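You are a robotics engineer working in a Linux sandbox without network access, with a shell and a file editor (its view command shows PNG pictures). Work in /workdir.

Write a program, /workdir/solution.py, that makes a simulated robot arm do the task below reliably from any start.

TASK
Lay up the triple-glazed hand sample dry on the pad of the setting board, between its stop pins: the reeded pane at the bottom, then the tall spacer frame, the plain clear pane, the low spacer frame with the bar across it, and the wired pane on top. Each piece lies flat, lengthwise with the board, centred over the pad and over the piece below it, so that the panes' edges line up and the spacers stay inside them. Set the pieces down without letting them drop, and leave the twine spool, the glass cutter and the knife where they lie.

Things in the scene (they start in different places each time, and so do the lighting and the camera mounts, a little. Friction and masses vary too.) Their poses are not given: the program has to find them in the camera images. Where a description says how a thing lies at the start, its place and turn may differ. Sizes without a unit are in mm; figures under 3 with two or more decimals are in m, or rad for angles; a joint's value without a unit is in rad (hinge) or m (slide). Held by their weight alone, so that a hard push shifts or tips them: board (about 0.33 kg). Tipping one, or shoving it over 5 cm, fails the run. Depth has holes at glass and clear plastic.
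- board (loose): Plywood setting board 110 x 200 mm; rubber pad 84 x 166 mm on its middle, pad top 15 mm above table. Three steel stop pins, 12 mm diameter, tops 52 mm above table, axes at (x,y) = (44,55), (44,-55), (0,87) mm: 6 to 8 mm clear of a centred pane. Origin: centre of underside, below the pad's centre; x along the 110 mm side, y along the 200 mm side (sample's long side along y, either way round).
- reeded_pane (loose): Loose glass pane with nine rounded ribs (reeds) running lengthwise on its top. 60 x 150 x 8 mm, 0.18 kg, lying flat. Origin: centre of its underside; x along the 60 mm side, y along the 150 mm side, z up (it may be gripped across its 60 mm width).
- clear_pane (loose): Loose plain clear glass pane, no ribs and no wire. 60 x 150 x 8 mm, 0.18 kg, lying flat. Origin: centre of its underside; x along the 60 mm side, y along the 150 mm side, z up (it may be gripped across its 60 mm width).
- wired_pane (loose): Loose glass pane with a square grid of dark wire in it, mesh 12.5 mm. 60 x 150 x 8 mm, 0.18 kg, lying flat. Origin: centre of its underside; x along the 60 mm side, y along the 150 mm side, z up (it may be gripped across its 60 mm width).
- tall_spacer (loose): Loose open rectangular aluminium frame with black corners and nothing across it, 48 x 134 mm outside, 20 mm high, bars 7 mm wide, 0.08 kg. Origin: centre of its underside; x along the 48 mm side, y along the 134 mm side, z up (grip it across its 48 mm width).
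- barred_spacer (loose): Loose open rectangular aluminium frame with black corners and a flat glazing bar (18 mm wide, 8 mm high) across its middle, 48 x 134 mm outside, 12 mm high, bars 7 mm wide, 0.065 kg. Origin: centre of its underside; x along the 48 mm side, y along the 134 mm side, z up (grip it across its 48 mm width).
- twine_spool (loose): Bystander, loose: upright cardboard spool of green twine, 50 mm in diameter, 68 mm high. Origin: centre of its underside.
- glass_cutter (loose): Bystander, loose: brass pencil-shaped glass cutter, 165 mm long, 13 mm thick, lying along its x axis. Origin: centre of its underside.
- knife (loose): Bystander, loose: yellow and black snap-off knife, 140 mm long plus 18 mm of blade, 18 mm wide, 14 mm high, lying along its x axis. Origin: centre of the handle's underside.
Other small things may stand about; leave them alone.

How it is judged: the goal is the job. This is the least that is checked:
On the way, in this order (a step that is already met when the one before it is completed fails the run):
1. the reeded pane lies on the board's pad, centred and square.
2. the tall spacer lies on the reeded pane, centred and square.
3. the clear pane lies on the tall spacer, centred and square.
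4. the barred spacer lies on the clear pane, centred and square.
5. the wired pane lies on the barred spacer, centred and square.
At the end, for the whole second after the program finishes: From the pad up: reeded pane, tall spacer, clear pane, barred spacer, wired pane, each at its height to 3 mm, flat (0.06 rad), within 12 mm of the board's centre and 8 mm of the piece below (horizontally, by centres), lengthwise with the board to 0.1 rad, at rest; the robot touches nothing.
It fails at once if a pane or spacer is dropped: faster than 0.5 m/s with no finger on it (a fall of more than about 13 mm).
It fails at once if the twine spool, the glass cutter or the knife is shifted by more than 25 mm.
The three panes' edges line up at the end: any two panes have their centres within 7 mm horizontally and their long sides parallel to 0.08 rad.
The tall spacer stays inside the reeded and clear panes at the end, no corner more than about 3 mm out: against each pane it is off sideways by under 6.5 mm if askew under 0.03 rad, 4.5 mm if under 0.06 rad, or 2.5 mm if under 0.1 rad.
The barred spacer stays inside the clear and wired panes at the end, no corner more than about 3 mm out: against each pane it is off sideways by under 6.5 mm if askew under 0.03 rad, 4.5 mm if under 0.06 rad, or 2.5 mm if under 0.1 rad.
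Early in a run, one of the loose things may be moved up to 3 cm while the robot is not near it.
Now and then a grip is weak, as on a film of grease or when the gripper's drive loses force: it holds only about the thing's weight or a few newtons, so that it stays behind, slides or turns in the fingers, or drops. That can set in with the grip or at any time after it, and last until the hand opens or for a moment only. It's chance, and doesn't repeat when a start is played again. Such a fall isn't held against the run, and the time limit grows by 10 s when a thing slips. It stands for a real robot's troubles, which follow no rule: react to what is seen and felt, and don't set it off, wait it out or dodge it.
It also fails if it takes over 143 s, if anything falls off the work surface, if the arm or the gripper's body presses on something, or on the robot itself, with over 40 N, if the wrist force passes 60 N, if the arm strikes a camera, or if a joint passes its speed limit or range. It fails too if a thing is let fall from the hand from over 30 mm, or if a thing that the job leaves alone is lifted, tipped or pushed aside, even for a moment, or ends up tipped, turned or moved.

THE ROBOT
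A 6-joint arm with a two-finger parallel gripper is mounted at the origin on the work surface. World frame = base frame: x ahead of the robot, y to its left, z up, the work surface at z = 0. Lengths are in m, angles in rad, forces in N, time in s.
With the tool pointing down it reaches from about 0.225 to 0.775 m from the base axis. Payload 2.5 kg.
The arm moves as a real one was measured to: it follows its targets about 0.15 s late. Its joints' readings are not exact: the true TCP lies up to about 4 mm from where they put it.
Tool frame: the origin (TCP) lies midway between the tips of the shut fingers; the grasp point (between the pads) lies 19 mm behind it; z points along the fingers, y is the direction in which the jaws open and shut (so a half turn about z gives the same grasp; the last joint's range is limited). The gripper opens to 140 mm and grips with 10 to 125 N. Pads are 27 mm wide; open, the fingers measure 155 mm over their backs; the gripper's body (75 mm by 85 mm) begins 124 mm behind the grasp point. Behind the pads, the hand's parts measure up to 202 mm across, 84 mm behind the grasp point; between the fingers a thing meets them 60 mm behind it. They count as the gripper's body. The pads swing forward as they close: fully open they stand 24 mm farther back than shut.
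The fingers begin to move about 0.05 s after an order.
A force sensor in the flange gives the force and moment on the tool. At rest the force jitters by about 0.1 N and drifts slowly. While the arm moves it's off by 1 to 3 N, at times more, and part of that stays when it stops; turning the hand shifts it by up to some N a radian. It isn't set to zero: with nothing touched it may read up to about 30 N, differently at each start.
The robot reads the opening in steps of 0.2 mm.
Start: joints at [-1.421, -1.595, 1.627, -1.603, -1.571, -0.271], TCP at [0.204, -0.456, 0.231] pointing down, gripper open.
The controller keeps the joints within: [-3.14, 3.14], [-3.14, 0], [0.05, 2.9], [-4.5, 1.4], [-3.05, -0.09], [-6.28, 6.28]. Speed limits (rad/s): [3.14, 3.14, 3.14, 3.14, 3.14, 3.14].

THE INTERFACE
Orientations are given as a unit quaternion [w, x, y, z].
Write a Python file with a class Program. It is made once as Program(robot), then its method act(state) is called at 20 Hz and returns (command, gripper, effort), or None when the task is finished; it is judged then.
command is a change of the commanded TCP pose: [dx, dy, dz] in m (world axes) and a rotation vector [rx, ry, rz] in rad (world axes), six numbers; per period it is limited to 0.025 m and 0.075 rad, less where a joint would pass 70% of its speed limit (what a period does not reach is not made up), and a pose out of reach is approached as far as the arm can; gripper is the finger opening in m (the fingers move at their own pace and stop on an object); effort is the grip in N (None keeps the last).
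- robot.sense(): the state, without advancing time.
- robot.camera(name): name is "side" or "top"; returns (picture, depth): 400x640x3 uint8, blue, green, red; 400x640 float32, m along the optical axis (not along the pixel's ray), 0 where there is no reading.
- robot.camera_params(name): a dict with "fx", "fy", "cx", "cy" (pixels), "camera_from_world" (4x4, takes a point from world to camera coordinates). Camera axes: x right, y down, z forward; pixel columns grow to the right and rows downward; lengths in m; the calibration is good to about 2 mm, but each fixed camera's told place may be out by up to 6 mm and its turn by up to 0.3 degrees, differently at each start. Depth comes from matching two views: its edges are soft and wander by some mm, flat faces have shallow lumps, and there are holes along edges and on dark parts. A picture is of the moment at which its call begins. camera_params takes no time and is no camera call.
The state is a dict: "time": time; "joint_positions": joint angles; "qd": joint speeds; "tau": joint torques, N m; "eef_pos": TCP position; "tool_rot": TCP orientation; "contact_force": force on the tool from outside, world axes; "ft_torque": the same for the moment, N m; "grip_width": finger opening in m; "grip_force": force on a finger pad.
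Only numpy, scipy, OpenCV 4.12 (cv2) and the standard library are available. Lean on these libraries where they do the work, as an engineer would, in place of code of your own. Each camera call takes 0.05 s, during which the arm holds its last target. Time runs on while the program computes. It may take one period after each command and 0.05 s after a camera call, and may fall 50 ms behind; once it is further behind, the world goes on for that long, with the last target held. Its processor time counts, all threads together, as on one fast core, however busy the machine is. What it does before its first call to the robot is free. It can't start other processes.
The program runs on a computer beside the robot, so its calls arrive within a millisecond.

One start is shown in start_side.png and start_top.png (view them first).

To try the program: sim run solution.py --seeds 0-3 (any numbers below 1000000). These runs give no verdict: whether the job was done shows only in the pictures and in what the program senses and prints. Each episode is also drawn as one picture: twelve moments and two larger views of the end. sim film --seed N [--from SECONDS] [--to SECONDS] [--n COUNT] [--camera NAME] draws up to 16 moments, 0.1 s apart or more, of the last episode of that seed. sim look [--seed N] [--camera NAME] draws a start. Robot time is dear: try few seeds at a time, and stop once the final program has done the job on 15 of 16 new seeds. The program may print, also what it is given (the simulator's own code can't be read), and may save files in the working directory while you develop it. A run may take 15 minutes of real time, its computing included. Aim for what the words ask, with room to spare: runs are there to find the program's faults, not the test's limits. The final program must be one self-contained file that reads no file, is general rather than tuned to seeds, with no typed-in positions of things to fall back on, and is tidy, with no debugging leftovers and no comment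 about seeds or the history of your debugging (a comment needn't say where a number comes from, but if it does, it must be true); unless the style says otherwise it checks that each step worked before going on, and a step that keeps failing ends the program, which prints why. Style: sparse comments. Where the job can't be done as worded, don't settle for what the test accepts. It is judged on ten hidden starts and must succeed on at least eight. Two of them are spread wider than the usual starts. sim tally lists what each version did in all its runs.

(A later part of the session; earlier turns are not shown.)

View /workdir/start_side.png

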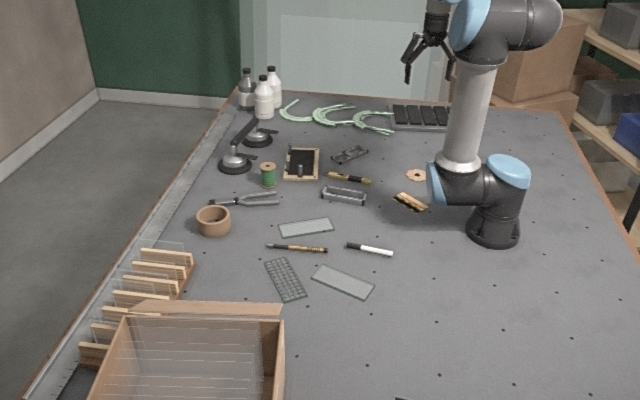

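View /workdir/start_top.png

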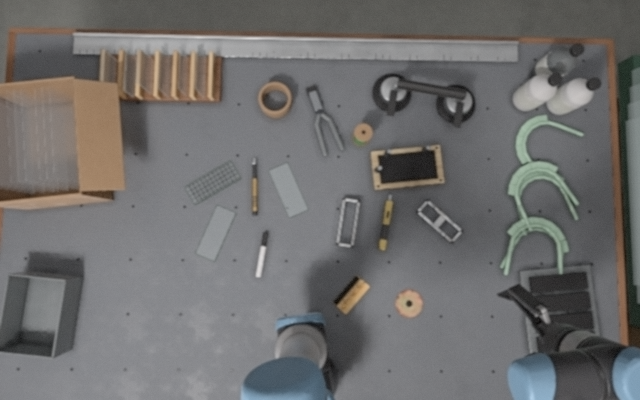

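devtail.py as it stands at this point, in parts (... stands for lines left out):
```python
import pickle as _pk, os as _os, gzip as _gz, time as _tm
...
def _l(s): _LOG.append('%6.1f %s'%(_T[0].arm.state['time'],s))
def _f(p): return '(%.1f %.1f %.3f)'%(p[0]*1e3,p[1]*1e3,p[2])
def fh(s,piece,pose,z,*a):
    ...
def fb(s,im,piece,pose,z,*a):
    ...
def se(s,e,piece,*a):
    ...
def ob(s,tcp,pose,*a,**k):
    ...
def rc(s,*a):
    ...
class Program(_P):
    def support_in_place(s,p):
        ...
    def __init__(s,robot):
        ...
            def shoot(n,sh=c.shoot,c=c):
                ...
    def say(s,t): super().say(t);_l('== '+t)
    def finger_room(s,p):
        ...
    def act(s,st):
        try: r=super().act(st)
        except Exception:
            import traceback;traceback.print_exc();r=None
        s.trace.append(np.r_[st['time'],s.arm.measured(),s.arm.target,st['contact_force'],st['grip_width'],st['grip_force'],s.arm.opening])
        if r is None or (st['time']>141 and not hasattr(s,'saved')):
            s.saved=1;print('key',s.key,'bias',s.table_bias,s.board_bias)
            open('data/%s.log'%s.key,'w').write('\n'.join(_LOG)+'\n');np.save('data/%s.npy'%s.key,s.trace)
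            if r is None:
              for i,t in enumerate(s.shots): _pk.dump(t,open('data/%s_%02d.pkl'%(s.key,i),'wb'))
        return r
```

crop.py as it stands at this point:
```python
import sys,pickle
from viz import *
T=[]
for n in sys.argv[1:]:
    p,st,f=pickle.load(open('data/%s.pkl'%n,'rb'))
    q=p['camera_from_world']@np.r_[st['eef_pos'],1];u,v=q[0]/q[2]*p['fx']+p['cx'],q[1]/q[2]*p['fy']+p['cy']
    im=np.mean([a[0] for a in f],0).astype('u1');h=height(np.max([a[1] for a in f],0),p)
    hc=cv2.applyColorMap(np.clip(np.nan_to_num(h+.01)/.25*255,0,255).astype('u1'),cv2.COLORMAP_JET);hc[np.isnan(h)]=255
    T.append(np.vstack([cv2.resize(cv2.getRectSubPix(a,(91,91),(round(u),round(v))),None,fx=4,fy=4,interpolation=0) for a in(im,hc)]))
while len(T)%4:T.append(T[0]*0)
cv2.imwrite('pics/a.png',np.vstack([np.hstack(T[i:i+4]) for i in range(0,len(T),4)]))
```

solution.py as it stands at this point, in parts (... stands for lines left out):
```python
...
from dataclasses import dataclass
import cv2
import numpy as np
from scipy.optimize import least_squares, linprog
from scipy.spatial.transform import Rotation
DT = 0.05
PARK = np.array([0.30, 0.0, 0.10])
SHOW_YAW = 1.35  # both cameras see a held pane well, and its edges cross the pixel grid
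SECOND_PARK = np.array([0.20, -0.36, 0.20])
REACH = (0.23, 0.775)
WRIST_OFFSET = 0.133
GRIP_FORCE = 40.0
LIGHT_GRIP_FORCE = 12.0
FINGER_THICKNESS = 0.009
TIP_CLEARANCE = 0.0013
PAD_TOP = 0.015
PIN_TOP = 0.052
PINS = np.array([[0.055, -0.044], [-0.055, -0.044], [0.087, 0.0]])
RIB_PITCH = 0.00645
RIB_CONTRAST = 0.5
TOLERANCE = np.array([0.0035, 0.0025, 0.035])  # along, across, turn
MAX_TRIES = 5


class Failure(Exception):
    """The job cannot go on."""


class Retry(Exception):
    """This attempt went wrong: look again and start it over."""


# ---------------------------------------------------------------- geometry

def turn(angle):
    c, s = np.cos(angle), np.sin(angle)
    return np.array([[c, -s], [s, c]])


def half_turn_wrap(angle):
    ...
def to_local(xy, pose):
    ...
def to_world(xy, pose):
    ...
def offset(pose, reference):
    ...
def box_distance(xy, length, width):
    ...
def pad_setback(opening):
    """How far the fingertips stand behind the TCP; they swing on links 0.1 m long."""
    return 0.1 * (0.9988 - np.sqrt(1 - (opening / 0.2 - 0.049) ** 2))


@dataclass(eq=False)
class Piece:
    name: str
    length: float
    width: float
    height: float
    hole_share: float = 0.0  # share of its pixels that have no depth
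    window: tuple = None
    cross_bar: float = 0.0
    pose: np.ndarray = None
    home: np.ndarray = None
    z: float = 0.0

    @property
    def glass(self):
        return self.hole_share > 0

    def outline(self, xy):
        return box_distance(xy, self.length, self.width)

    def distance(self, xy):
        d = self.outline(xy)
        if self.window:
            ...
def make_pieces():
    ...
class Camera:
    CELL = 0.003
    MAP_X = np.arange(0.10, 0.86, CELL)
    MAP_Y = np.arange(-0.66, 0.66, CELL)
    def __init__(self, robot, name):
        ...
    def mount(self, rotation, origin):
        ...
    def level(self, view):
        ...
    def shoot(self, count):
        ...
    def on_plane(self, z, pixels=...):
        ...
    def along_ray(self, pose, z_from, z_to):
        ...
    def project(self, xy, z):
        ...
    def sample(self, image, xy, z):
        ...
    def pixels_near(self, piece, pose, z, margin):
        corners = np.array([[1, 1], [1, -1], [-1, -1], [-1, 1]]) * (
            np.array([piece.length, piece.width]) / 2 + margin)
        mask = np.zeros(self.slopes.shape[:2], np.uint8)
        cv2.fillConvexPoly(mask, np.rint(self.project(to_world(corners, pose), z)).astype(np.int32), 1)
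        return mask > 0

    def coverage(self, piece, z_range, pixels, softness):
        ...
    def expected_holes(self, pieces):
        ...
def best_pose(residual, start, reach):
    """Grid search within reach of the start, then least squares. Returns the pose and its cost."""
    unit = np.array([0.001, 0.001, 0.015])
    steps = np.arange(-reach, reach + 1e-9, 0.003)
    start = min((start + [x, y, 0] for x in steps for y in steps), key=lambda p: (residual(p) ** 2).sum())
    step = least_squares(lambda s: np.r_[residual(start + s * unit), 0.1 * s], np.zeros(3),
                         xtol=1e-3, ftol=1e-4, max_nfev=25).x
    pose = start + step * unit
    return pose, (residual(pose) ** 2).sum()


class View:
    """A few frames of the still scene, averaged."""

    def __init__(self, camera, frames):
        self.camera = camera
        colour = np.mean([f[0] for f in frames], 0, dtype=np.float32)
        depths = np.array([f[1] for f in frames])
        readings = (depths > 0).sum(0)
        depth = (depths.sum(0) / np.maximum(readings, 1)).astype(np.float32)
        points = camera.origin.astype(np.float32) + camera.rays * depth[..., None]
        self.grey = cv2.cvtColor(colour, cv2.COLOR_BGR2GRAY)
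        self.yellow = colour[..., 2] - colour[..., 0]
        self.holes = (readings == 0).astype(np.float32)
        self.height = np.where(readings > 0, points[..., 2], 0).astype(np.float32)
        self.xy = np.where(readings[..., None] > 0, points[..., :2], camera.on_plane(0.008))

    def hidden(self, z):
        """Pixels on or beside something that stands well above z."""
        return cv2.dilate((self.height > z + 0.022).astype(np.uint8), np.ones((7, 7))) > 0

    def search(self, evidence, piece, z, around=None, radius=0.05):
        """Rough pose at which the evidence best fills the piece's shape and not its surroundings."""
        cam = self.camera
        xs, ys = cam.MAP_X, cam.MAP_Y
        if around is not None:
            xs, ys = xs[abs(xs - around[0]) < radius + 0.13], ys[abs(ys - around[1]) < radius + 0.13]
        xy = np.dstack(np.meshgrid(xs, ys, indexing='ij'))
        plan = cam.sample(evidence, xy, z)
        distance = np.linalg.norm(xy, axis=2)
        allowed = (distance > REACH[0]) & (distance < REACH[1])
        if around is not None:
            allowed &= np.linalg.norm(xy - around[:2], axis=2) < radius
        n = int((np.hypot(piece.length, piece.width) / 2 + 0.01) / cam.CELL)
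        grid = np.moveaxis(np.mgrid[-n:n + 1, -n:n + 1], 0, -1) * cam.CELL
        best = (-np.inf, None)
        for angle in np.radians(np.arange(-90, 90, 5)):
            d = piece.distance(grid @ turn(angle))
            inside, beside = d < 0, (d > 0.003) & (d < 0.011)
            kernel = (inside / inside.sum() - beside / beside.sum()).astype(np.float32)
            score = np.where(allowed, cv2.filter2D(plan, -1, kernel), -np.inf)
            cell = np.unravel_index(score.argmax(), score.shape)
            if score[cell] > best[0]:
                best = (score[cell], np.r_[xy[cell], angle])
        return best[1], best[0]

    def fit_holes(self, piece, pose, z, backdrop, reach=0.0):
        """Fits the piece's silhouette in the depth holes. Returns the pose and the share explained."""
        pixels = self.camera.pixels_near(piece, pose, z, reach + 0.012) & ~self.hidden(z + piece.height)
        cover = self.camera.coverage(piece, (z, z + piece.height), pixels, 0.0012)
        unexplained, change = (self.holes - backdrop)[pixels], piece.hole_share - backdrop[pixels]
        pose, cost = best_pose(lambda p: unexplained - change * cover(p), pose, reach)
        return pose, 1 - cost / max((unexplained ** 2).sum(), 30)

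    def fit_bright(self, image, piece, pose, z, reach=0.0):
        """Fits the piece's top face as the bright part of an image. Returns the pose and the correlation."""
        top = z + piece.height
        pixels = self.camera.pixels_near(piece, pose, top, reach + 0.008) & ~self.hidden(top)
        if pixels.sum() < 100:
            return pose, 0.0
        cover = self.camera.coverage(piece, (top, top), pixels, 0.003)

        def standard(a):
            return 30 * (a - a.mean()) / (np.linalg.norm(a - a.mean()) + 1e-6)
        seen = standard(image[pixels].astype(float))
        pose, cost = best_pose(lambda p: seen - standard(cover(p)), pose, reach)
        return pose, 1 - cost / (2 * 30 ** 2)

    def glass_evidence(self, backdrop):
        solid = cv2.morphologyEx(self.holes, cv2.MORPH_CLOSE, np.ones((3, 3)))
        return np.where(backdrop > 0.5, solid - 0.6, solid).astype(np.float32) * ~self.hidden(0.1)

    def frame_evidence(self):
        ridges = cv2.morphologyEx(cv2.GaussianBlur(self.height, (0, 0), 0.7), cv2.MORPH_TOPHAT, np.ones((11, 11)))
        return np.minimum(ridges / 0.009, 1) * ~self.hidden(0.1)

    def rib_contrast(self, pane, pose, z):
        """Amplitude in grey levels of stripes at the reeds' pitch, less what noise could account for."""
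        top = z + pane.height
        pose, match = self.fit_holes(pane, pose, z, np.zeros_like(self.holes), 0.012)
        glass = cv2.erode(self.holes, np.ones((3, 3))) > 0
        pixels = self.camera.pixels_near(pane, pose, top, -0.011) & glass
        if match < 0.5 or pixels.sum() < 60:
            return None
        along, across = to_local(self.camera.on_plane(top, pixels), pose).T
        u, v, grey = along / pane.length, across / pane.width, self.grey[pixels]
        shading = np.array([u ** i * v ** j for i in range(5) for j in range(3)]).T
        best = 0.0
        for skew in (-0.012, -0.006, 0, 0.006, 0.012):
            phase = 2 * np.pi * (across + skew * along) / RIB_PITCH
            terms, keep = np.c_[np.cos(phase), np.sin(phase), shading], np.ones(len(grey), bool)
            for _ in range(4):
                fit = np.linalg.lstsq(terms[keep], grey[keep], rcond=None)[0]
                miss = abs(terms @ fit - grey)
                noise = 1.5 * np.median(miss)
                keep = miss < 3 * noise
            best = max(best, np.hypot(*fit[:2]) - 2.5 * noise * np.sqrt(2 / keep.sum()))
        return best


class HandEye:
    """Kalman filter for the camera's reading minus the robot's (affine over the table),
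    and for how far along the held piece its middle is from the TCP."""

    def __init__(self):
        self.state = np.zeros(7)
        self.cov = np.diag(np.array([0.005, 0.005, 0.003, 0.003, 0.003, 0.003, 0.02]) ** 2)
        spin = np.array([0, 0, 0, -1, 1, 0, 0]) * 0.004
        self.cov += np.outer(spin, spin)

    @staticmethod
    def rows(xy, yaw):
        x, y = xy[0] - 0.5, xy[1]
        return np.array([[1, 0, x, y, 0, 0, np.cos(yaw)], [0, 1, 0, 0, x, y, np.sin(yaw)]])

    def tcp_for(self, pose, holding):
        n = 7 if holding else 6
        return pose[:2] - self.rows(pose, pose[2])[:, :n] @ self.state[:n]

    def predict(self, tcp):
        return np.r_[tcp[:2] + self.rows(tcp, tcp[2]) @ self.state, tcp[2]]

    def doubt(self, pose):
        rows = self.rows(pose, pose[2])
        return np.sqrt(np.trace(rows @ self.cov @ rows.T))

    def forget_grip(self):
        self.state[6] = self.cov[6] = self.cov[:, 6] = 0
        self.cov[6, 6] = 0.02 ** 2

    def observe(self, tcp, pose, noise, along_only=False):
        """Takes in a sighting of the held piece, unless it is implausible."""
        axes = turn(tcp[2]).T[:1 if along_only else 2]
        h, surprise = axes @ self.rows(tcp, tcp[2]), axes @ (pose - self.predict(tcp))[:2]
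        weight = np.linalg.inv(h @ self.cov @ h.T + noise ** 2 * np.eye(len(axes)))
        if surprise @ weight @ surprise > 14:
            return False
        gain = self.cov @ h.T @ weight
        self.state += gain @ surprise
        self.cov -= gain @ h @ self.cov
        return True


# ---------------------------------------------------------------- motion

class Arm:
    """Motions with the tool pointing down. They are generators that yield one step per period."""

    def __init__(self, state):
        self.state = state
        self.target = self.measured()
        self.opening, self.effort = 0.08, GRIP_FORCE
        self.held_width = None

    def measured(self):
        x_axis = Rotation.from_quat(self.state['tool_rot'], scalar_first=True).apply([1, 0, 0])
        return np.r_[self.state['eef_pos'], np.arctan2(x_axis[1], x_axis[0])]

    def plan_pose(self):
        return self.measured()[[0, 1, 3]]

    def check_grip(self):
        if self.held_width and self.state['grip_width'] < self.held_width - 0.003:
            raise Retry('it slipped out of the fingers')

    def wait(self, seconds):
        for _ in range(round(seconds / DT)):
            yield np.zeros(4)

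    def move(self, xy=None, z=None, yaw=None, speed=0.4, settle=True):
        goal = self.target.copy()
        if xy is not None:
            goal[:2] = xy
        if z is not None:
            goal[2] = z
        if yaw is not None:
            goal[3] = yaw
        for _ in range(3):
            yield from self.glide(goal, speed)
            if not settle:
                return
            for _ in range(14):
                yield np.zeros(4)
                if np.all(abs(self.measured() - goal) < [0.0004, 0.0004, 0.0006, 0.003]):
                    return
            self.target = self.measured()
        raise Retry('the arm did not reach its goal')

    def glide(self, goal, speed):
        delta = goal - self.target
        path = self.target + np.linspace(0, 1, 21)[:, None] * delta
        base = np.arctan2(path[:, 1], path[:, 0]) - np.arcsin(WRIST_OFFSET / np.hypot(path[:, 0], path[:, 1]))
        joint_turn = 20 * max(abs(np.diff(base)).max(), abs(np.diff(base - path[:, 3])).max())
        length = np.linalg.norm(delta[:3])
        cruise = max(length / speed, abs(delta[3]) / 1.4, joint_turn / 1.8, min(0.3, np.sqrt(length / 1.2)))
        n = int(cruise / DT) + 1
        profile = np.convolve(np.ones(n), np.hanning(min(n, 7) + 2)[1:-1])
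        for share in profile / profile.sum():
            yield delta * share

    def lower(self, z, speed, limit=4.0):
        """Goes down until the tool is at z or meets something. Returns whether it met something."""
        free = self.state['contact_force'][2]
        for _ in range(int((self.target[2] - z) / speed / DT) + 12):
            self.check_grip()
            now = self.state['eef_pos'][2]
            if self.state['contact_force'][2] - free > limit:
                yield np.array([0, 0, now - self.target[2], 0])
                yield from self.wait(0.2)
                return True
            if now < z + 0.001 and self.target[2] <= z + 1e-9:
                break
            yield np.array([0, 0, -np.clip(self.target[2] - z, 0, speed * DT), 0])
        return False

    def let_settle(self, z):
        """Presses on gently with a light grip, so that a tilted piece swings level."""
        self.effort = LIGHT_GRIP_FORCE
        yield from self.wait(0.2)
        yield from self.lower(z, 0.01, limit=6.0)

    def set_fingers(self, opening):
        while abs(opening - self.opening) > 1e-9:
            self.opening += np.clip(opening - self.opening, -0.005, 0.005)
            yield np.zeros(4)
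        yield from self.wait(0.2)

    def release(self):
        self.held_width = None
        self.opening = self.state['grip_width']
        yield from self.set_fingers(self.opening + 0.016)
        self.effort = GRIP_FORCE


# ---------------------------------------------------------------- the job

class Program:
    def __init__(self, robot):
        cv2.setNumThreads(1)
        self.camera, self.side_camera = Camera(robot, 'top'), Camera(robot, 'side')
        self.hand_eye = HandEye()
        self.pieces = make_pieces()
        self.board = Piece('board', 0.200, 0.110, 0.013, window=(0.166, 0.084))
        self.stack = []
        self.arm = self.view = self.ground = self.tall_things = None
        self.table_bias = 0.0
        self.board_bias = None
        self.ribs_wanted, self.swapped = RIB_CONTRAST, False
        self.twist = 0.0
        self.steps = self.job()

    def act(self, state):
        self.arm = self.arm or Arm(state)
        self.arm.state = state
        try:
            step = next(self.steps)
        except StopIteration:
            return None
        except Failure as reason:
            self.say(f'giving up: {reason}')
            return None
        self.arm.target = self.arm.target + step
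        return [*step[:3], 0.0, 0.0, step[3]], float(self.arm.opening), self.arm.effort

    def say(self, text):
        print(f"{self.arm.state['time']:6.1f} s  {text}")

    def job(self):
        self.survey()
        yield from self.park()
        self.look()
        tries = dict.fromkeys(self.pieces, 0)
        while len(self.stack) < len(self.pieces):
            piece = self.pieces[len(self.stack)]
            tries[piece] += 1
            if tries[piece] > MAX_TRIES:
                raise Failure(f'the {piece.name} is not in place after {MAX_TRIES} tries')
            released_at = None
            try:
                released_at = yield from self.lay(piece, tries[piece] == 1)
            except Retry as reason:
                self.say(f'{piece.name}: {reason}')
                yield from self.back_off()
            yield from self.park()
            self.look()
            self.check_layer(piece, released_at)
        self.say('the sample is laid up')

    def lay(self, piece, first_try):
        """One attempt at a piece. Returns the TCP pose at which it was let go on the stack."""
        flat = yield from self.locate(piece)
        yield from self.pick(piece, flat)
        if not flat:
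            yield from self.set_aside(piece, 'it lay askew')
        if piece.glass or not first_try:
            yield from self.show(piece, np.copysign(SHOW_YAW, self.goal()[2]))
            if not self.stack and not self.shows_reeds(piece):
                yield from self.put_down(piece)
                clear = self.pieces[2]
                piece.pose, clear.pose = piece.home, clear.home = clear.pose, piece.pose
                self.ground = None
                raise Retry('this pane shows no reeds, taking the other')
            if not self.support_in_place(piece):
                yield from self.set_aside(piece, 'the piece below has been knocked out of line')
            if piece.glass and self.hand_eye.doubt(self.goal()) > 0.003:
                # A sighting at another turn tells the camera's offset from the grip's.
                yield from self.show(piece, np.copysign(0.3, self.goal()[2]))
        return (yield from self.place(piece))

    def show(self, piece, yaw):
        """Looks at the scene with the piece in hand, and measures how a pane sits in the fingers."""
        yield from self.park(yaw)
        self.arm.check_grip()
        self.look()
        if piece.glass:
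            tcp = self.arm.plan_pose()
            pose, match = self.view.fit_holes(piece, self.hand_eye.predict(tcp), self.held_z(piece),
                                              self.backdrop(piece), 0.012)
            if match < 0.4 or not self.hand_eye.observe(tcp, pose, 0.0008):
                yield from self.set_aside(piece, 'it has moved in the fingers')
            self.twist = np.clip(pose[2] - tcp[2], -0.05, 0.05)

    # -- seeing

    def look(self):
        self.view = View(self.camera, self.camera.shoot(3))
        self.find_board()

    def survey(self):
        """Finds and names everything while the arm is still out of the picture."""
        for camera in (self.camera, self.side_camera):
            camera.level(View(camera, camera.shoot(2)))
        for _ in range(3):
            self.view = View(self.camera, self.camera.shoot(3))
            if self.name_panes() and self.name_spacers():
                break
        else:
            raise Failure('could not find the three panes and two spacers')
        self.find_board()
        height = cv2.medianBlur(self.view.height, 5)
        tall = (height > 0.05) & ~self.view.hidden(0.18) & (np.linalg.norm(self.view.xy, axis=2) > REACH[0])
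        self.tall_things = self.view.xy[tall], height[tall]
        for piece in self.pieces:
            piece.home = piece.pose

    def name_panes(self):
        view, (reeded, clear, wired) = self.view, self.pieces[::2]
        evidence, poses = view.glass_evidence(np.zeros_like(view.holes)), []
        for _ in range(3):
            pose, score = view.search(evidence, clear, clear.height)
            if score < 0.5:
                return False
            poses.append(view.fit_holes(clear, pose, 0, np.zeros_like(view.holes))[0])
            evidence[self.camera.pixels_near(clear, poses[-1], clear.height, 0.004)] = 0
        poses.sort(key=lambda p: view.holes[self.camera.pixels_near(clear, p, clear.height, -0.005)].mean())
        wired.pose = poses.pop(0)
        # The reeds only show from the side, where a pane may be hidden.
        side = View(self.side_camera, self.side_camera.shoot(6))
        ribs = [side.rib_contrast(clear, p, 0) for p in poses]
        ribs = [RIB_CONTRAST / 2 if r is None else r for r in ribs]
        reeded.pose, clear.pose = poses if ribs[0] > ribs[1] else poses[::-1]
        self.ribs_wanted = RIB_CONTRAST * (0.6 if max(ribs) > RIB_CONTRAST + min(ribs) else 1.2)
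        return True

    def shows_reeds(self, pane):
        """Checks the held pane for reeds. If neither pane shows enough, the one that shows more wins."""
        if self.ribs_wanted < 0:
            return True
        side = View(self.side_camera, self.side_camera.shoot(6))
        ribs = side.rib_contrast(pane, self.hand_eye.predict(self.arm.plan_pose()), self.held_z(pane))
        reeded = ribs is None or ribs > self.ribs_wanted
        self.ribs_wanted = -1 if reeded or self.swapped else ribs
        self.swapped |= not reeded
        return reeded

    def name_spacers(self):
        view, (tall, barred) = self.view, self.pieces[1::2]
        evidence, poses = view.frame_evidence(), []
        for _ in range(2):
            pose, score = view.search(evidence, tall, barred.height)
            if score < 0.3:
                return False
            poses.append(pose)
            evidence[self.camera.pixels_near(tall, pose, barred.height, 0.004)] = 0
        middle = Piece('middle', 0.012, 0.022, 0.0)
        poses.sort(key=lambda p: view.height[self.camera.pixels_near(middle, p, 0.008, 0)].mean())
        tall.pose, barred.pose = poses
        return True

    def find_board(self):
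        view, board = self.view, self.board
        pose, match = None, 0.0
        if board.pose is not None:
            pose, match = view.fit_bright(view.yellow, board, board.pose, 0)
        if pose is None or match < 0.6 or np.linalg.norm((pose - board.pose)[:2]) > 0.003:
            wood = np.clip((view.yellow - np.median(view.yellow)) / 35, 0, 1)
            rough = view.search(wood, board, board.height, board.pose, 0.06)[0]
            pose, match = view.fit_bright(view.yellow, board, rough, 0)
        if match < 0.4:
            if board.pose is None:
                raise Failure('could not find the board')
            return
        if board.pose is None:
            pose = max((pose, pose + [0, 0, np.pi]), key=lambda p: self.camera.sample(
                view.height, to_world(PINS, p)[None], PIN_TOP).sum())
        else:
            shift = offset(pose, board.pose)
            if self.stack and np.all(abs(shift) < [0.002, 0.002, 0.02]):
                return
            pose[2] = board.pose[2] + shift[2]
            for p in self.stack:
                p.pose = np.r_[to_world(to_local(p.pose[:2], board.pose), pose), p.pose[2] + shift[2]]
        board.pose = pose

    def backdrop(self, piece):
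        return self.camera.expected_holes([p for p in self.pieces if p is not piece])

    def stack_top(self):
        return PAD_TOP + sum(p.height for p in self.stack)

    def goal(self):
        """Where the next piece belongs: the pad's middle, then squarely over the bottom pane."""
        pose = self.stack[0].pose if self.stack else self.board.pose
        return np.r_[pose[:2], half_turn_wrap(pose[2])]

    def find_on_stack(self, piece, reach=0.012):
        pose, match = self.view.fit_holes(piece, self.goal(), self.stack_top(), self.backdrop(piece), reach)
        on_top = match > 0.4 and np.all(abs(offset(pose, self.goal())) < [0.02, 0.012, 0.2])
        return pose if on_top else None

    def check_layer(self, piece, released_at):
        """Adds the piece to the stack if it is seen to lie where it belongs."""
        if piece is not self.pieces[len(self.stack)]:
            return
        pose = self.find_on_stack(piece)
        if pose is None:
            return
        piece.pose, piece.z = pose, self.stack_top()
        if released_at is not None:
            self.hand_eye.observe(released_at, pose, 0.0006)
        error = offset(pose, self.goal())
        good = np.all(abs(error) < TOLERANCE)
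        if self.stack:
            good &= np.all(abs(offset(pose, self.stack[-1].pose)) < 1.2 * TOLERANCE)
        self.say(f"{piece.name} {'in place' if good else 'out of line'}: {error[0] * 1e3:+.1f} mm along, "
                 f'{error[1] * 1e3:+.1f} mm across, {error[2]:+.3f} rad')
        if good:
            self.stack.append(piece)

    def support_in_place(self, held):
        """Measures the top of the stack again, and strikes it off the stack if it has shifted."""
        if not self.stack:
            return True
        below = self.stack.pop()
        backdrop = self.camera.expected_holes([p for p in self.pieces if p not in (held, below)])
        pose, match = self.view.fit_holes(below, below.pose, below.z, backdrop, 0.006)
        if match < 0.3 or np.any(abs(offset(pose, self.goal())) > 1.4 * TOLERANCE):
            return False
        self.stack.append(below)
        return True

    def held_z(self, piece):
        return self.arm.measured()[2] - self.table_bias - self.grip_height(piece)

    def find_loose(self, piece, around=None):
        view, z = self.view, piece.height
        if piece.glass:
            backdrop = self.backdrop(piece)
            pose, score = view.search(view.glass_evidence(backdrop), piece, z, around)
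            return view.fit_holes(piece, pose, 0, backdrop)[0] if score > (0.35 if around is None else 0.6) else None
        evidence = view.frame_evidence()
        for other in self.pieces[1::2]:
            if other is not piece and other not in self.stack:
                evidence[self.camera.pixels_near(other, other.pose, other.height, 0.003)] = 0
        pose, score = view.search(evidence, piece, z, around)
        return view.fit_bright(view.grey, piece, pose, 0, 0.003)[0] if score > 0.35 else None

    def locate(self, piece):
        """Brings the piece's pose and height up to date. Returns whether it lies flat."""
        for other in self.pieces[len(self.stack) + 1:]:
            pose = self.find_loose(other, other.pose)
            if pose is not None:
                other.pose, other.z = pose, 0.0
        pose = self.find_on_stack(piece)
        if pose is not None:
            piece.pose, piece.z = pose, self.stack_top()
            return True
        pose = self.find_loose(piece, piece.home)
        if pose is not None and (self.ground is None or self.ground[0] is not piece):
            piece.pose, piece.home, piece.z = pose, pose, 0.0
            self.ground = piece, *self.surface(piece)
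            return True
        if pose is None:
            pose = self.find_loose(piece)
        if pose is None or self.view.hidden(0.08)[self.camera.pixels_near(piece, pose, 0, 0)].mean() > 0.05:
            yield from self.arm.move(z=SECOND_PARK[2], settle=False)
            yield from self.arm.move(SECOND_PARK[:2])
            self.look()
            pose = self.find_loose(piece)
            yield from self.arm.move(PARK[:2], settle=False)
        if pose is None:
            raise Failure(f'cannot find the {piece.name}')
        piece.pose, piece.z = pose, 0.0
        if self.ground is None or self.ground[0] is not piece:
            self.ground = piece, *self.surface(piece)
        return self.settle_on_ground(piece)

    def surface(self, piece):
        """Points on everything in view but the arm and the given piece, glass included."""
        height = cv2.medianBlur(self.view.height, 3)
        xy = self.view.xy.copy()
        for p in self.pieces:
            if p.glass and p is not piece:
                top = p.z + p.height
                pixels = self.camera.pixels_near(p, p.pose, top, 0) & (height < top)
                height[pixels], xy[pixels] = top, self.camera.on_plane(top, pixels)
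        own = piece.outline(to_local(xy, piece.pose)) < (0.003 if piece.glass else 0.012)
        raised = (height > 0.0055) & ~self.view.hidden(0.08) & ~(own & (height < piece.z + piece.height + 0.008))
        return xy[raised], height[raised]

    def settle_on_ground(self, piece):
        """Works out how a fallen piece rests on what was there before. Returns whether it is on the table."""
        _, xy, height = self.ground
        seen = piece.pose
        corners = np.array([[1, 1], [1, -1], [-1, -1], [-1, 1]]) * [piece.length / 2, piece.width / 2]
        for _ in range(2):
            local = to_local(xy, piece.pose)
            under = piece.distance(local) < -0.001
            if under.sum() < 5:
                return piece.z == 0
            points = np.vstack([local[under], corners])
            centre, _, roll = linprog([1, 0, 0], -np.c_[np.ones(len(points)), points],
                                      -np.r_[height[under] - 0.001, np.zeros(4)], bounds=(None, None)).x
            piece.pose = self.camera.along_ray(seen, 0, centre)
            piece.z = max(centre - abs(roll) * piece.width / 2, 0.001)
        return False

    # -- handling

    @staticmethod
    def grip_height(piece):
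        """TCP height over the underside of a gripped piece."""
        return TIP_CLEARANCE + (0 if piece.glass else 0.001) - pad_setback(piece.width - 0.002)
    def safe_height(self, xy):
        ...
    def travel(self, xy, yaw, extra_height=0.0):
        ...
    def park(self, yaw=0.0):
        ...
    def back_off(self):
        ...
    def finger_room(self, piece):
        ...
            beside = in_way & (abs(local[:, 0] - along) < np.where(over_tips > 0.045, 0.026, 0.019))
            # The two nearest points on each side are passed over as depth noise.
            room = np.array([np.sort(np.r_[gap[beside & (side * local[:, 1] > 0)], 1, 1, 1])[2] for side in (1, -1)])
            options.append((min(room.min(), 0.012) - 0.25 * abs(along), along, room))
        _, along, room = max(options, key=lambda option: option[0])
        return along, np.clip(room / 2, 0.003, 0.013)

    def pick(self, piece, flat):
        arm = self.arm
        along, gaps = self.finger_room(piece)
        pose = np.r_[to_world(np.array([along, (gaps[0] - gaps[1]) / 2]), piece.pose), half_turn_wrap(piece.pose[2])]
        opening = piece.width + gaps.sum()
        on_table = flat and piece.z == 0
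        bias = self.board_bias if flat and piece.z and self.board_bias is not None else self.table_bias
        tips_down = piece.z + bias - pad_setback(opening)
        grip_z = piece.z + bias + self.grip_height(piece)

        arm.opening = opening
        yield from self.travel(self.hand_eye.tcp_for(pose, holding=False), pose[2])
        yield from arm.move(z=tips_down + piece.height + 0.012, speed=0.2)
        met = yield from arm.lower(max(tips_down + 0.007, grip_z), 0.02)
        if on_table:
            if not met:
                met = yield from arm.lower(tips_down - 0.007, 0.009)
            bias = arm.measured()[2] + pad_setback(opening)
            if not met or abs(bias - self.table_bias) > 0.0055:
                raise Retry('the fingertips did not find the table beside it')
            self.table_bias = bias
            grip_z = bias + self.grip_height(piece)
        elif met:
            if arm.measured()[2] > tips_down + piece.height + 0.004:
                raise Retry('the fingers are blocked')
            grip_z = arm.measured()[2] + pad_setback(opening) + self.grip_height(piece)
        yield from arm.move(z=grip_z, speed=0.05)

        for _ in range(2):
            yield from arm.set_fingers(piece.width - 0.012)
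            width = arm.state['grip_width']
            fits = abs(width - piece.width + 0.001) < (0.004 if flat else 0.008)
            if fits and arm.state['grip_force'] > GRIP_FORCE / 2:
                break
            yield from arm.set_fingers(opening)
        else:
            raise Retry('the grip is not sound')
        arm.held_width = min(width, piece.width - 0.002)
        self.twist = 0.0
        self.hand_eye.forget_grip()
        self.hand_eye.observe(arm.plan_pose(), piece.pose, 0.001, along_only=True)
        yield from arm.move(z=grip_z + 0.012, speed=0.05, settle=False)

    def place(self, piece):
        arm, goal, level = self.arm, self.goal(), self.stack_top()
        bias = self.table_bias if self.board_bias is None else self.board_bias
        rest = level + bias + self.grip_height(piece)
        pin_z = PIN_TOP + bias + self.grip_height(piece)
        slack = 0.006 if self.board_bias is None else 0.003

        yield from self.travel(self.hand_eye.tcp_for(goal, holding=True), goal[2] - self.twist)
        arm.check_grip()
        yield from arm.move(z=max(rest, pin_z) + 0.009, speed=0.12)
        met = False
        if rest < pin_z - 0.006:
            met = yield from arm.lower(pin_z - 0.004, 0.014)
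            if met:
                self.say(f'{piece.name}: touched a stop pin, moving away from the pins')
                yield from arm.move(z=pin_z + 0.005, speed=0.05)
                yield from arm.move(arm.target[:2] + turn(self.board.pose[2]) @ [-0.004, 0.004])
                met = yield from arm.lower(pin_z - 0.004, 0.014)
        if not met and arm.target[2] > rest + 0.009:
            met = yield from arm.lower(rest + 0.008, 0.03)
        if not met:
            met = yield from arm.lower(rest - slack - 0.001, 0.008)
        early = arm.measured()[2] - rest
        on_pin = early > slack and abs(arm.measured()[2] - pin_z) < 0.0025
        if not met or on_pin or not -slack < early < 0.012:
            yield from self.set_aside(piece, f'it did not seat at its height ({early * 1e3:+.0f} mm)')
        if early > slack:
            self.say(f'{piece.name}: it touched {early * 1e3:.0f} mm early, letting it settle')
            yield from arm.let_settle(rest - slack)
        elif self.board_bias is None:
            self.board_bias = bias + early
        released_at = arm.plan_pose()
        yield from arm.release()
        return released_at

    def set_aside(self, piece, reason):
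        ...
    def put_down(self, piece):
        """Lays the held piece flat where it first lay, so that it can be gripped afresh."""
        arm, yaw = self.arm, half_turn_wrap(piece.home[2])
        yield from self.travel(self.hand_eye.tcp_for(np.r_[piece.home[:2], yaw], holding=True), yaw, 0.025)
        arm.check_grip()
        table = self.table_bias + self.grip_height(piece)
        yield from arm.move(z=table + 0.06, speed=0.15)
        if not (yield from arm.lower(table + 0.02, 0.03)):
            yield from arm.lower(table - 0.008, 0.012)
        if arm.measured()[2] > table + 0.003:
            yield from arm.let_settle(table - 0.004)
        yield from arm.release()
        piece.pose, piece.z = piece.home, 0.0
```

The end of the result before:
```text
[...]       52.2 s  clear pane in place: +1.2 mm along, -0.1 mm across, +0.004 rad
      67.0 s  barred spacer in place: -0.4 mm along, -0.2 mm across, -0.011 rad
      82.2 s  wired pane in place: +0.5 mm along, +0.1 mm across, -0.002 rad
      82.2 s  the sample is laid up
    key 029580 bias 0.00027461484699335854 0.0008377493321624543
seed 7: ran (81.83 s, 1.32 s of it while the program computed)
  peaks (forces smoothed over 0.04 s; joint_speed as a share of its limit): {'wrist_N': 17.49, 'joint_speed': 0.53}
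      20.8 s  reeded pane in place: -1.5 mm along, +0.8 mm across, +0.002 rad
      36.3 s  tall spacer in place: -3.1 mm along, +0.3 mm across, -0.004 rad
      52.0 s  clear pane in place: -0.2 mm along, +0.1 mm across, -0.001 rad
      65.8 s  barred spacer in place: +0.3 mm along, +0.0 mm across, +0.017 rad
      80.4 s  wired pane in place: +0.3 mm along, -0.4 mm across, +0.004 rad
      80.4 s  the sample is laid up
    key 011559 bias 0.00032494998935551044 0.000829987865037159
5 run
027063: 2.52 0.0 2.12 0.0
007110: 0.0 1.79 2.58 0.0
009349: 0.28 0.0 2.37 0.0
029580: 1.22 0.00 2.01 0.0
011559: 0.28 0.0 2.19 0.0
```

```bash
cd /workdir; cat > sp.py <<'E'
import glob,pickle,sys,re,numpy as np
exec(open('solution.py').read())
class Rb:
    def __init__(s,p):s.p=p
    def camera_params(s,n):return s.p
T=[]
for k in sys.argv[1:]:
    p,st,f=pickle.load(open('data/%s_00.pkl'%k,'rb'));cam=Camera(Rb(p),'top');cam.level(View(cam,f))
    v=View(cam,pickle.load(open('data/%s_04.pkl'%k,'rb'))[2]);L=open('data/%s.log'%k).read()
    for pc in make_pieces()[1::2]:
        m=re.search(r'bright %s z=0.000 .*->\((.*)\)'%pc.name,L);q=np.array(list(map(float,m[1].split())))*[1e-3,1e-3,1]
        print(k,pc.name,q,np.round(offset(v.fit_bright(v.height,pc,q,-.004)[0],q)*1e3,1),re.findall(pc.name+' in place.*',L))
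        g=np.dstack(np.meshgrid(np.arange(-.04,.04,.0003),np.arange(.085,-.085,-.0003)))[...,::-1]
        im=cv2.remap(v.grey,cam.project(to_world(g,q),pc.height),None,cv2.INTER_CUBIC);im=cv2.cvtColor(np.clip((im-50)*1.6,0,255).astype('u1'),8)
        im[abs(pc.distance(g))<.00016]=(0,0,255);T.append(im)
cv2.imwrite('pics/a.png',np.vstack([np.hstack(T[::2]),np.hstack(T[1::2])]))
E
python3 sp.py 027063 007110 009349 029580 011559; grep -h "OBS" data/009349.log data/011559.log
```

View /workdir/pics/a.png

```text
027063 tall spacer [ 0.5435 -0.3903  0.316 ] [-1.  -0.7 -4.7] ['tall spacer in place: +1.2 mm along, +0.0 mm across, -0.011 rad']
027063 barred spacer [ 0.4893 -0.0753  0.027 ] [ 0.4 -1.1 -5.1] ['barred spacer in place: -0.7 mm along, -0.0 mm across, -0.007 rad']
007110 tall spacer [ 0.5129 -0.1141 -0.249 ] [ 0.9  1.5 20.7] ['tall spacer in place: +1.8 mm along, +0.1 mm across, +0.006 rad']
007110 barred spacer [ 0.5734 -0.4026  0.202 ] [ 1.1  1.2 31.6] ['barred spacer in place: +1.7 mm along, +0.2 mm across, -0.007 rad']
009349 tall spacer [ 0.4619  0.3367 -0.186 ] [ 1.4 -0.1 -0.4] ['tall spacer in place: -3.2 mm along, +0.1 mm across, -0.022 rad']
009349 barred spacer [ 0.3704 -0.4089  0.272 ] [ -0.6  -0.6 -10.8] ['barred spacer in place: +0.0 mm along, -0.1 mm across, -0.014 rad']
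029580 tall spacer [ 0.5625 -0.4141  0.971 ] [ 1.4 -1.2 10.1] ['tall spacer in place: +2.5 mm along, -0.1 mm across, -0.010 rad']
029580 barred spacer [ 0.437   0.2671 -0.351 ] [ 1.3  2.3 18.7] ['barred spacer in place: -0.4 mm along, -0.2 mm across, -0.011 rad']
011559 tall spacer [ 0.4656 -0.0646 -0.193 ] [-1.7 -0.1 -2.5] ['tall spacer in place: -3.1 mm along, +0.3 mm across, -0.004 rad']
011559 barred spacer [ 0.6766  0.1037 -0.455 ] [-0.4  0.5 31.1] ['barred spacer in place: +0.3 mm along, +0.0 mm across, +0.017 rad']
   8.9 OBS (-0.2 0.3 0.000) True state [-0.  -0.  -0.   0.  -0.   0.  -0.2]
  11.6 OBS (5.1 1.6 -0.007) True state [-0.9  3.9 -0.5  2.6 -2.3  0.2  0.7]
  19.9 OBS (-0.6 0.6 -0.002) True state [-1.4  2.2 -0.7  3.7 -3.6  0.5  1.9]
  26.3 OBS (-0.2 -0.2 0.000) True state [-1.4  2.2 -0.7  3.7 -3.6  0.5 -0.2]
  36.3 OBS (-3.0 0.3 -0.022) True state [-1.5  0.6 -0.6  6.3 -5.2  0.5 -1.5]
  41.8 OBS (-0.3 0.2 0.000) True state [-1.5  0.6 -0.6  6.3 -5.2  0.5 -0.3]
  44.4 OBS (0.8 -0.2 -0.009) True state [-1.5  0.6 -1.1  6.4 -5.8  0.4  0.1]
  51.3 OBS (0.1 0.1 -0.004) True state [-1.5  0.6 -1.1  6.4 -5.7  0.3  0.1]
  57.3 OBS (0.0 0.3 0.000) True state [-1.5  0.6 -1.1  6.4 -5.7  0.3  0. ]
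  64.8 OBS (0.1 0.1 -0.014) True state [-1.5  0.6 -1.1  6.5 -5.7  0.3  0.1]
  70.6 OBS (-0.2 0.2 0.000) True state [-1.5  0.6 -1.1  6.5 -5.7  0.3 -0.2]
  73.5 OBS (1.9 -0.3 -0.009) True state [-1.6  0.4 -1.6  6.6 -7.5 -0.9  1.1]
  79.2 OBS (-0.1 -0.3 -0.005) True state [-1.5  0.5 -1.5  6.6 -7.6 -0.8  1. ]
   9.1 OBS (0.1 0.3 0.000) True state [ 0.   0.  -0.  -0.   0.  -0.   0.1]
  12.0 OBS (2.8 5.4 -0.018) True state [-5.   1.4  0.3  0.6 -0.6  0.1  2.4]
  20.8 OBS (-1.4 0.7 -0.016) True state [-5.4  0.4 -0.5 -0.1 -2.2 -1.5  2.7]
  26.7 OBS (-0.3 0.1 -0.000) True state [-5.4  0.4 -0.5 -0.1 -2.2 -1.5 -0.3]
  36.3 OBS (-3.1 0.4 -0.004) True state [-6.  -2.5 -0.4  0.3 -2.6 -1.2 -0.5]
  42.0 OBS (-0.4 0.1 -0.000) True state [-6.  -2.5 -0.4  0.3 -2.6 -1.2 -0.4]
  45.0 OBS (1.3 -0.2 -0.013) True state [-5.9 -2.1 -0.3 -0.4 -2.7 -1.5  0.1]
  52.0 OBS (-0.2 0.2 -0.014) True state [-5.9 -2.2 -0.5 -0.3 -3.  -1.6 -0. ]
  57.9 OBS (-0.3 -0.1 -0.000) True state [-5.9 -2.2 -0.5 -0.3 -3.  -1.6 -0.3]
  65.8 OBS (0.3 0.1 0.017) True state [-5.9 -2.1 -0.6 -0.4 -3.  -1.6 -0.1]
  71.5 OBS (-0.2 0.2 0.000) True state [-5.9 -2.1 -0.6 -0.4 -3.  -1.6 -0.2]
  74.2 OBS (1.4 -0.0 0.007) True state [-6.1 -1.9 -1.2  0.3 -3.4 -1.9  0.6]
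  80.4 OBS (0.3 -0.3 0.011) True state [-6.  -1.9 -1.2  0.4 -3.3 -1.9  0.7]
```

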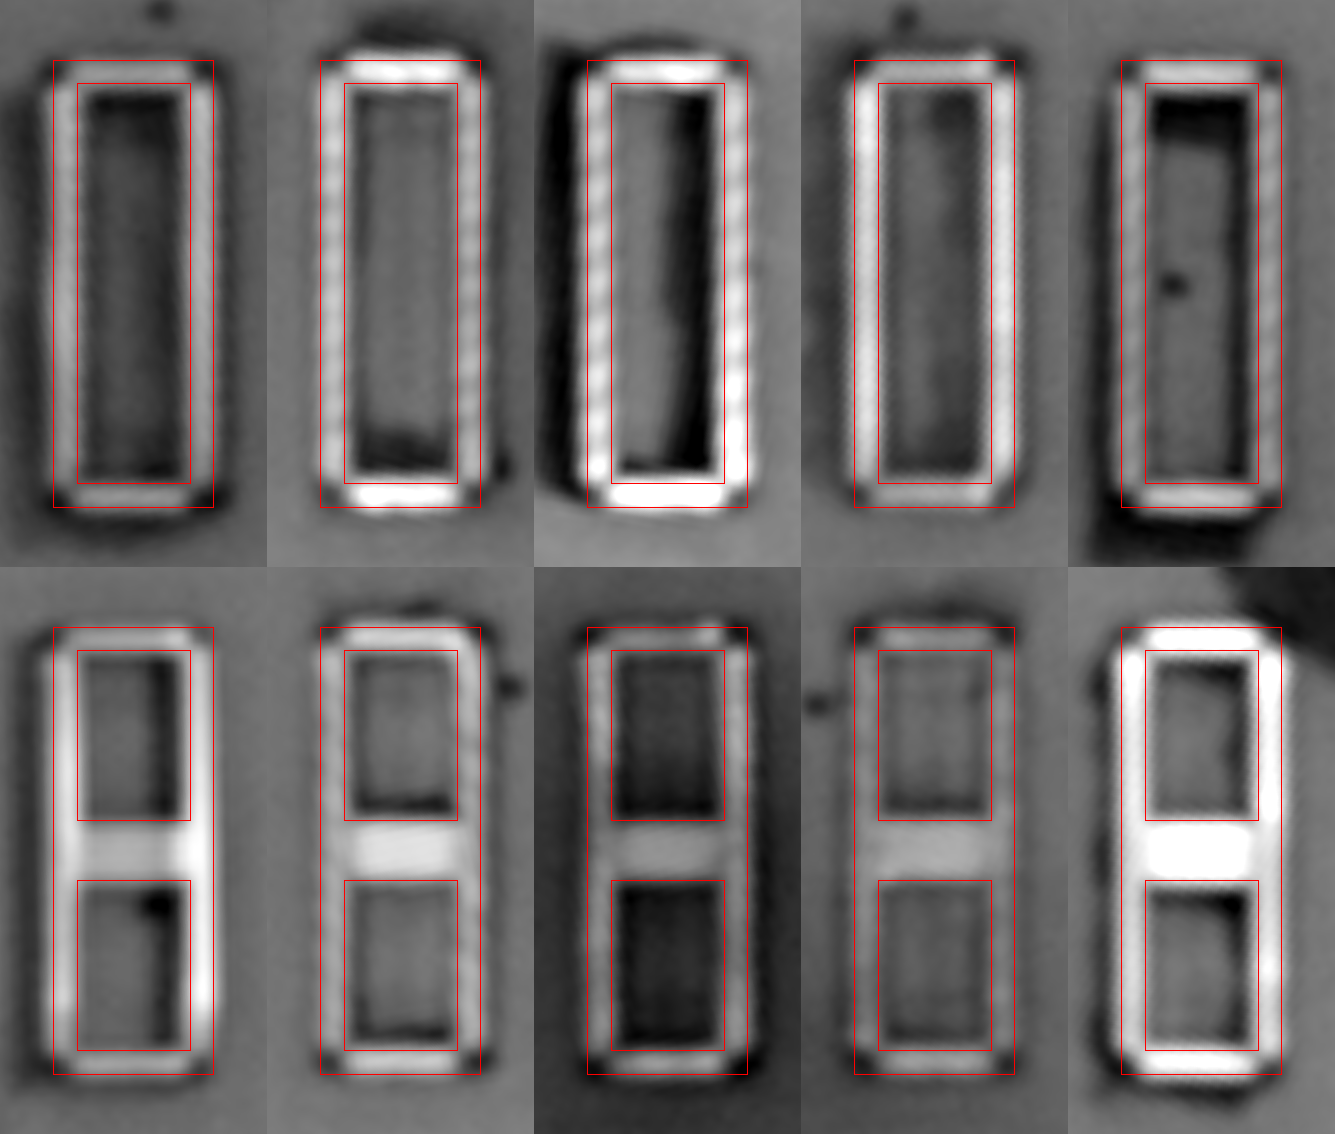

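```bash
cd /workdir; python3 - <<'E'
s=open('solution.py').read()
def rep(a,b):
    global s
    assert s.count(a)==1,a
    s=s.replace(a,b)
def cut(a,b,new):
    global s
    i=s.index(a);j=s.index(b,i);s=s[:i]+new+s[j:]
rep("TOLERANCE = np.array([0.0035, 0.0025, 0.035])  # along, across, turn\n","")
rep("RIB_CONTRAST = 0.5","RIB_CONTRAST = 0.6")
rep('''# ---------------------------------------------------------------- geometry
''','''class Slip(Retry):
    """The piece has left the fingers."""


# ---------------------------------------------------------------- geometry
''')
rep("raise Retry('it slipped out","raise Slip('it slipped out")
rep("    z: float = 0.0\n","    z: float = 0.0\n    fell: bool = False\n")
rep("""    def outline(self, xy):""","""    def in_line(self, error, leeway=1.0):
        along = 0.0032 if self.glass else 0.0048
        return np.hypot(error[0] / along, error[1] / 0.0025) < leeway and abs(error[2]) < 0.035 * leeway

    def outline(self, xy):""")
cut("        good = np.all(abs(error)","        self.say(f\"{piece.name} {'in","""        good = piece.in_line(error)
        if self.stack:
            good &= np.all(abs(offset(pose, self.stack[-1].pose)) < [0.006, 0.003, 0.045])
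""")
rep("np.any(abs(offset(pose, self.goal())) > 1.4 * TOLERANCE)","not below.in_line(offset(pose, self.goal()), leeway=1.3)")
cut("class HandEye","    def predict",'''class HandEye:
    """Kalman filter for the camera's reading minus the robot's: an affine field over the table,
    an extra offset at the park pose, and last, how far along the held piece's middle is from the TCP."""

    def __init__(self):
        self.state = np.zeros(9)
        self.cov = np.diag(np.array([0.005, 0.005, 0.003, 0.003, 0.003, 0.003, 0.0012, 0.0012, 0.02]) ** 2)
        spin = np.array([0, 0, 0, -1, 1, 0, 0, 0, 0]) * 0.004
        self.cov += np.outer(spin, spin)

    @staticmethod
    def rows(xy, yaw):
        x, y = xy[0] - 0.5, xy[1]
        parked = np.linalg.norm(xy[:2] - PARK[:2]) < 0.01
        return np.array([[1, 0, x, y, 0, 0, parked, 0, np.cos(yaw)],
                         [0, 1, 0, 0, x, y, 0, parked, np.sin(yaw)]])

    def tcp_for(self, pose, holding):
        used = slice(None if holding else -1)
        return pose[:2] - self.rows(pose, pose[2])[:, used] @ self.state[used]

''')
rep("""        self.state[6] = self.cov[6] = self.cov[:, 6] = 0
        self.cov[6, 6] = 0.02 ** 2""","""        self.state[-1] = self.cov[-1] = self.cov[:, -1] = 0
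        self.cov[-1, -1] = 0.02 ** 2""")
rep("doubt(self.goal()) > 0.003:","doubt(self.goal()) > 0.0036:")
rep("self.opening, self.effort = 0.08, GRIP_FORCE","self.opening = 0.08")
rep("float(self.arm.opening), self.arm.effort","float(self.arm.opening), GRIP_FORCE")
cut("    def let_settle","\n\n# ------",'''    def ease_grip(self, force):
        self.opening = self.state['grip_width']
        for _ in range(25):
            if self.state['grip_force'] <= force:
                break
            self.opening += 0.0002
            yield np.zeros(4)

    def let_settle(self, z):
        """Presses on gently with a light grip, so that a tilted piece swings level."""
        yield from self.ease_grip(LIGHT_GRIP_FORCE)
        yield from self.lower(z, 0.01, limit=6.0)
        yield from self.ease_grip(0.0)

    def set_fingers(self, opening, speed=0.1):
        """Moves the fingers, giving way upwards if their swing presses them onto something."""
        free = self.state['contact_force'][2]
        while abs(opening - self.opening) > 1e-9:
            self.opening += np.clip(opening - self.opening, -speed * DT, speed * DT)
            yield np.array([0, 0, 0.0006 * (self.state['contact_force'][2] - free > 10), 0])
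        yield from self.wait(0.2)

    def release(self):
        self.held_width = None
        self.opening = self.state['grip_width']
        yield from self.set_fingers(self.opening + 0.016)
''')
rep("LIGHT_GRIP_FORCE = 12.0","LIGHT_GRIP_FORCE = 18.0")
rep("""                yield from self.back_off()
""","""                piece.fell |= isinstance(reason, Slip)
                yield from self.back_off()
""")
rep("        self.ribs_wanted = RIB_CONTRAST * (0.6 if max(ribs) > RIB_CONTRAST + min(ribs) else 1.2)\n","")
rep("RIB_CONTRAST / 2 if r is None","RIB_CONTRAST / 5 if r is None")
rep("                self.ground = None\n","")
rep("solid - 0.6, solid","solid - 0.8, solid")
rep("(0.35 if around is None else 0.6)","(0.3 if around is None else 0.6)")
cut("        pose = self.find_on_stack(piece)\n        if pose is not None:\n            piece.pose, piece.z = pose, self.stack_top()\n            return True","    def surface(",'''        pose = self.find_on_stack(piece)
        if pose is not None:
            piece.pose, piece.z = pose, self.stack_top()
            if piece.fell:
                rest, z = self.resting_pose(piece, self.camera.along_ray(pose, piece.z, 0))
                if z > piece.z + 0.005:
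                    piece.pose, piece.z = rest, z
                    return False
            return True
        pose = self.find_loose(piece, piece.home)
        if pose is not None and not piece.fell:
            piece.pose, piece.home, piece.z = pose, pose, 0.0
            self.ground = self.surface(piece)
            return True
        pose = self.find_loose(piece)
        if pose is None or self.view.hidden(0.08)[self.camera.pixels_near(piece, pose, 0, 0)].mean() > 0.05:
            yield from self.arm.move(z=SECOND_PARK[2], settle=False)
            yield from self.arm.move(SECOND_PARK[:2])
            self.look()
            pose = self.find_loose(piece)
            yield from self.arm.move(PARK[:2], settle=False)
        if pose is None:
            raise Failure(f'cannot find the {piece.name}')
        piece.pose, piece.z = self.resting_pose(piece, pose)
        return piece.z == 0

''')
cut("    def settle_on_ground","    # -- handling",'''    def resting_pose(self, piece, seen):
        """Lets a piece, seen as if on the table, rest on what was there before it fell.
        Returns its pose and the height of its lower edge where the fingers will take it."""
        xy, height = self.ground
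        pose, z = seen, 0.0
        for _ in range(2):
            local = to_local(xy, pose)
            under = piece.distance(local) < -0.001
            if under.sum() < 5:
                break
            points = np.vstack([local[under], piece.corners()])
            centre, _, roll = linprog([1, 0, 0], -np.c_[np.ones(len(points)), points],
                                      -np.r_[height[under] - 0.001, np.zeros(4)], bounds=(None, None)).x
            pose = self.camera.along_ray(seen, 0, centre)
            z = max(centre - abs(roll) * piece.width / 2, 0.001)
        return pose, z

''')
rep("""    def outline(self, xy):""","""    def corners(self, margin=0.0):
        half_size = np.array([self.length, self.width]) / 2 + margin
        return half_size * [[1, 1], [1, -1], [-1, -1], [-1, 1]]

    def outline(self, xy):""")
cut("        corners = np.array([[1, 1], [1, -1], [-1, -1], [-1, 1]]) * (\n","        return mask > 0","""        corners = self.project(to_world(piece.corners(margin), pose), z)
        mask = np.zeros(self.slopes.shape[:2], np.uint8)
        cv2.fillConvexPoly(mask, np.rint(corners).astype(np.int32), 1)
""")
rep("self.arm = self.view = self.ground = self.tall_things = None","self.arm = self.view = self.tall_things = None\n        self.ground = np.zeros((0, 2)), np.zeros(0)")
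cut("    def pick(self","    def place(self",'''    def pick(self, piece, flat):
        arm = self.arm
        along, gaps = self.finger_room(piece)
        pose = np.r_[to_world(np.array([along, (gaps[0] - gaps[1]) / 2]), piece.pose), half_turn_wrap(piece.pose[2])]
        arm.opening = opening = piece.width + gaps.sum()
        yield from self.travel(self.hand_eye.tcp_for(pose, holding=False), pose[2])
        yield from arm.move(z=piece.z + piece.height + (0.012 if flat else 0.025) - pad_setback(opening), speed=0.2)

        underside = piece.z
        for _ in range(2 if flat else 3):
            yield from self.reach_down(piece, underside, flat)
            yield from arm.set_fingers(piece.width - 0.012, speed=0.1 if flat else 0.03)
            width = arm.state['grip_width']
            fits = abs(width - piece.width + 0.001) < (0.004 if flat else 0.008)
            if fits and arm.state['grip_force'] > GRIP_FORCE / 2:
                break
            yield from arm.set_fingers(opening)
            if not flat:
                underside -= 0.008
        else:
            raise Retry('the grip is not sound')
        arm.held_width = min(width, piece.width - 0.002)
        self.twist = 0.0
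        self.hand_eye.forget_grip()
        self.hand_eye.observe(arm.plan_pose(), piece.pose, 0.001, along_only=True)
        yield from arm.move(z=arm.target[2] + 0.012, speed=0.05, settle=False)

    def reach_down(self, piece, underside, flat):
        """Brings the open fingers down beside the piece, to the height at which they will grip it."""
        arm, setback = self.arm, pad_setback(self.arm.opening)
        if flat and underside > 0:
            grip_z = underside + self.bias_at_board() + self.grip_height(piece)
            if (yield from arm.lower(grip_z, 0.02)):
                raise Retry('the fingers are blocked')
            return
        level = underside + self.table_bias - setback
        met = yield from arm.lower(min(level + 0.007, arm.target[2]), 0.02)
        if not met:
            met = yield from arm.lower(level - (0.007 if flat else 0.001), 0.009)
        tips = arm.measured()[2] + setback
        if flat:
            if not met or abs(tips - self.table_bias) > 0.0055:
                raise Retry('the fingertips did not find the table beside it')
            self.table_bias = tips
        yield from arm.move(z=tips + self.grip_height(piece), speed=0.05)

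    def bias_at_board(self):
        return self.table_bias if self.board_bias is None else self.board_bias

''')
rep("        bias = self.table_bias if self.board_bias is None else self.board_bias\n        rest","        bias = self.bias_at_board()\n        rest")
rep("        yield from arm.release()\n        return released_at","        yield from arm.release()\n        piece.fell = False\n        return released_at")
rep("piece.pose, piece.z = piece.home, 0.0\n","piece.pose, piece.z, piece.fell = piece.home, 0.0, False\n")
rep("""        if arm.measured()[2] > table + 0.003:
            yield from arm.let_settle(table - 0.004)""","""        yield from arm.let_settle(table - 0.004)""")
open('solution.py','w').write(s)
E
cat > inject.py <<'E'


_D=Program
class Program(_D):
    """Fault injection: lets go of a piece in mid carry."""
    PLAN=__PLAN__
    def act(s,st):
        r=super().act(st)
        if r is None: return r
        s.__dict__.setdefault('done',set());s.__dict__.setdefault('opening_for',0)
        n=len(s.stack)
        if n in s.PLAN and n not in s.done and s.arm.held_width and st['eef_pos'][2]>.09:
            if np.linalg.norm(st['eef_pos'][:2]-(s.board.pose[:2] if s.PLAN[n]>0 else PARK[:2]))<abs(s.PLAN[n]): s.done.add(n);s.opening_for=6;s.say('INJECT')
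        if s.opening_for: s.opening_for-=1;return r[0],.064,r[2]
        return r
E
cat > inj.sh <<'E'
cd /workdir; (cat solution.py devtail.py; sed "s/__PLAN__/$2/" inject.py) > devi.py; sim run devi.py --seeds $1
E
rm -f data/0*_*.pkl; bash inj.sh 8 "{0:0.08,3:0.01}"
```

```text
seed 8: ran (130.65 s, 1.65 s of it while the program computed)
  peaks (forces smoothed over 0.04 s; joint_speed as a share of its limit): {'wrist_N': 16.58, 'joint_speed': 0.5}
  printed:
      12.5 s  INJECT
      13.0 s  reeded pane: it slipped out of the fingers
      14.7 s  reeded pane out of line: -5.7 mm along, +1.6 mm across, +0.073 rad
      34.2 s  reeded pane: it lay askew; set down for a new grip
      52.6 s  reeded pane in place: -0.5 mm along, -1.8 mm across, -0.001 rad
      68.9 s  tall spacer in place: +2.6 mm along, -0.1 mm across, -0.018 rad
      85.5 s  clear pane in place: -0.3 mm along, -0.0 mm across, +0.001 rad
      96.9 s  INJECT
      98.7 s  barred spacer: it slipped out of the fingers
     100.7 s  barred spacer out of line: -2.6 mm along, +2.8 mm across, -0.028 rad
     113.5 s  barred spacer in place: +0.3 mm along, +0.0 mm across, +0.003 rad
     129.2 s  wired pane in place: +0.6 mm along, -0.2 mm across, +0.002 rad
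     129.2 s  the sample is laid up
    key 039615 bias 0.0003740474864314617 0.0007455041914584664
seed 8 drawn, picture: /workdir/pics/film_15_8.png
1 run
```

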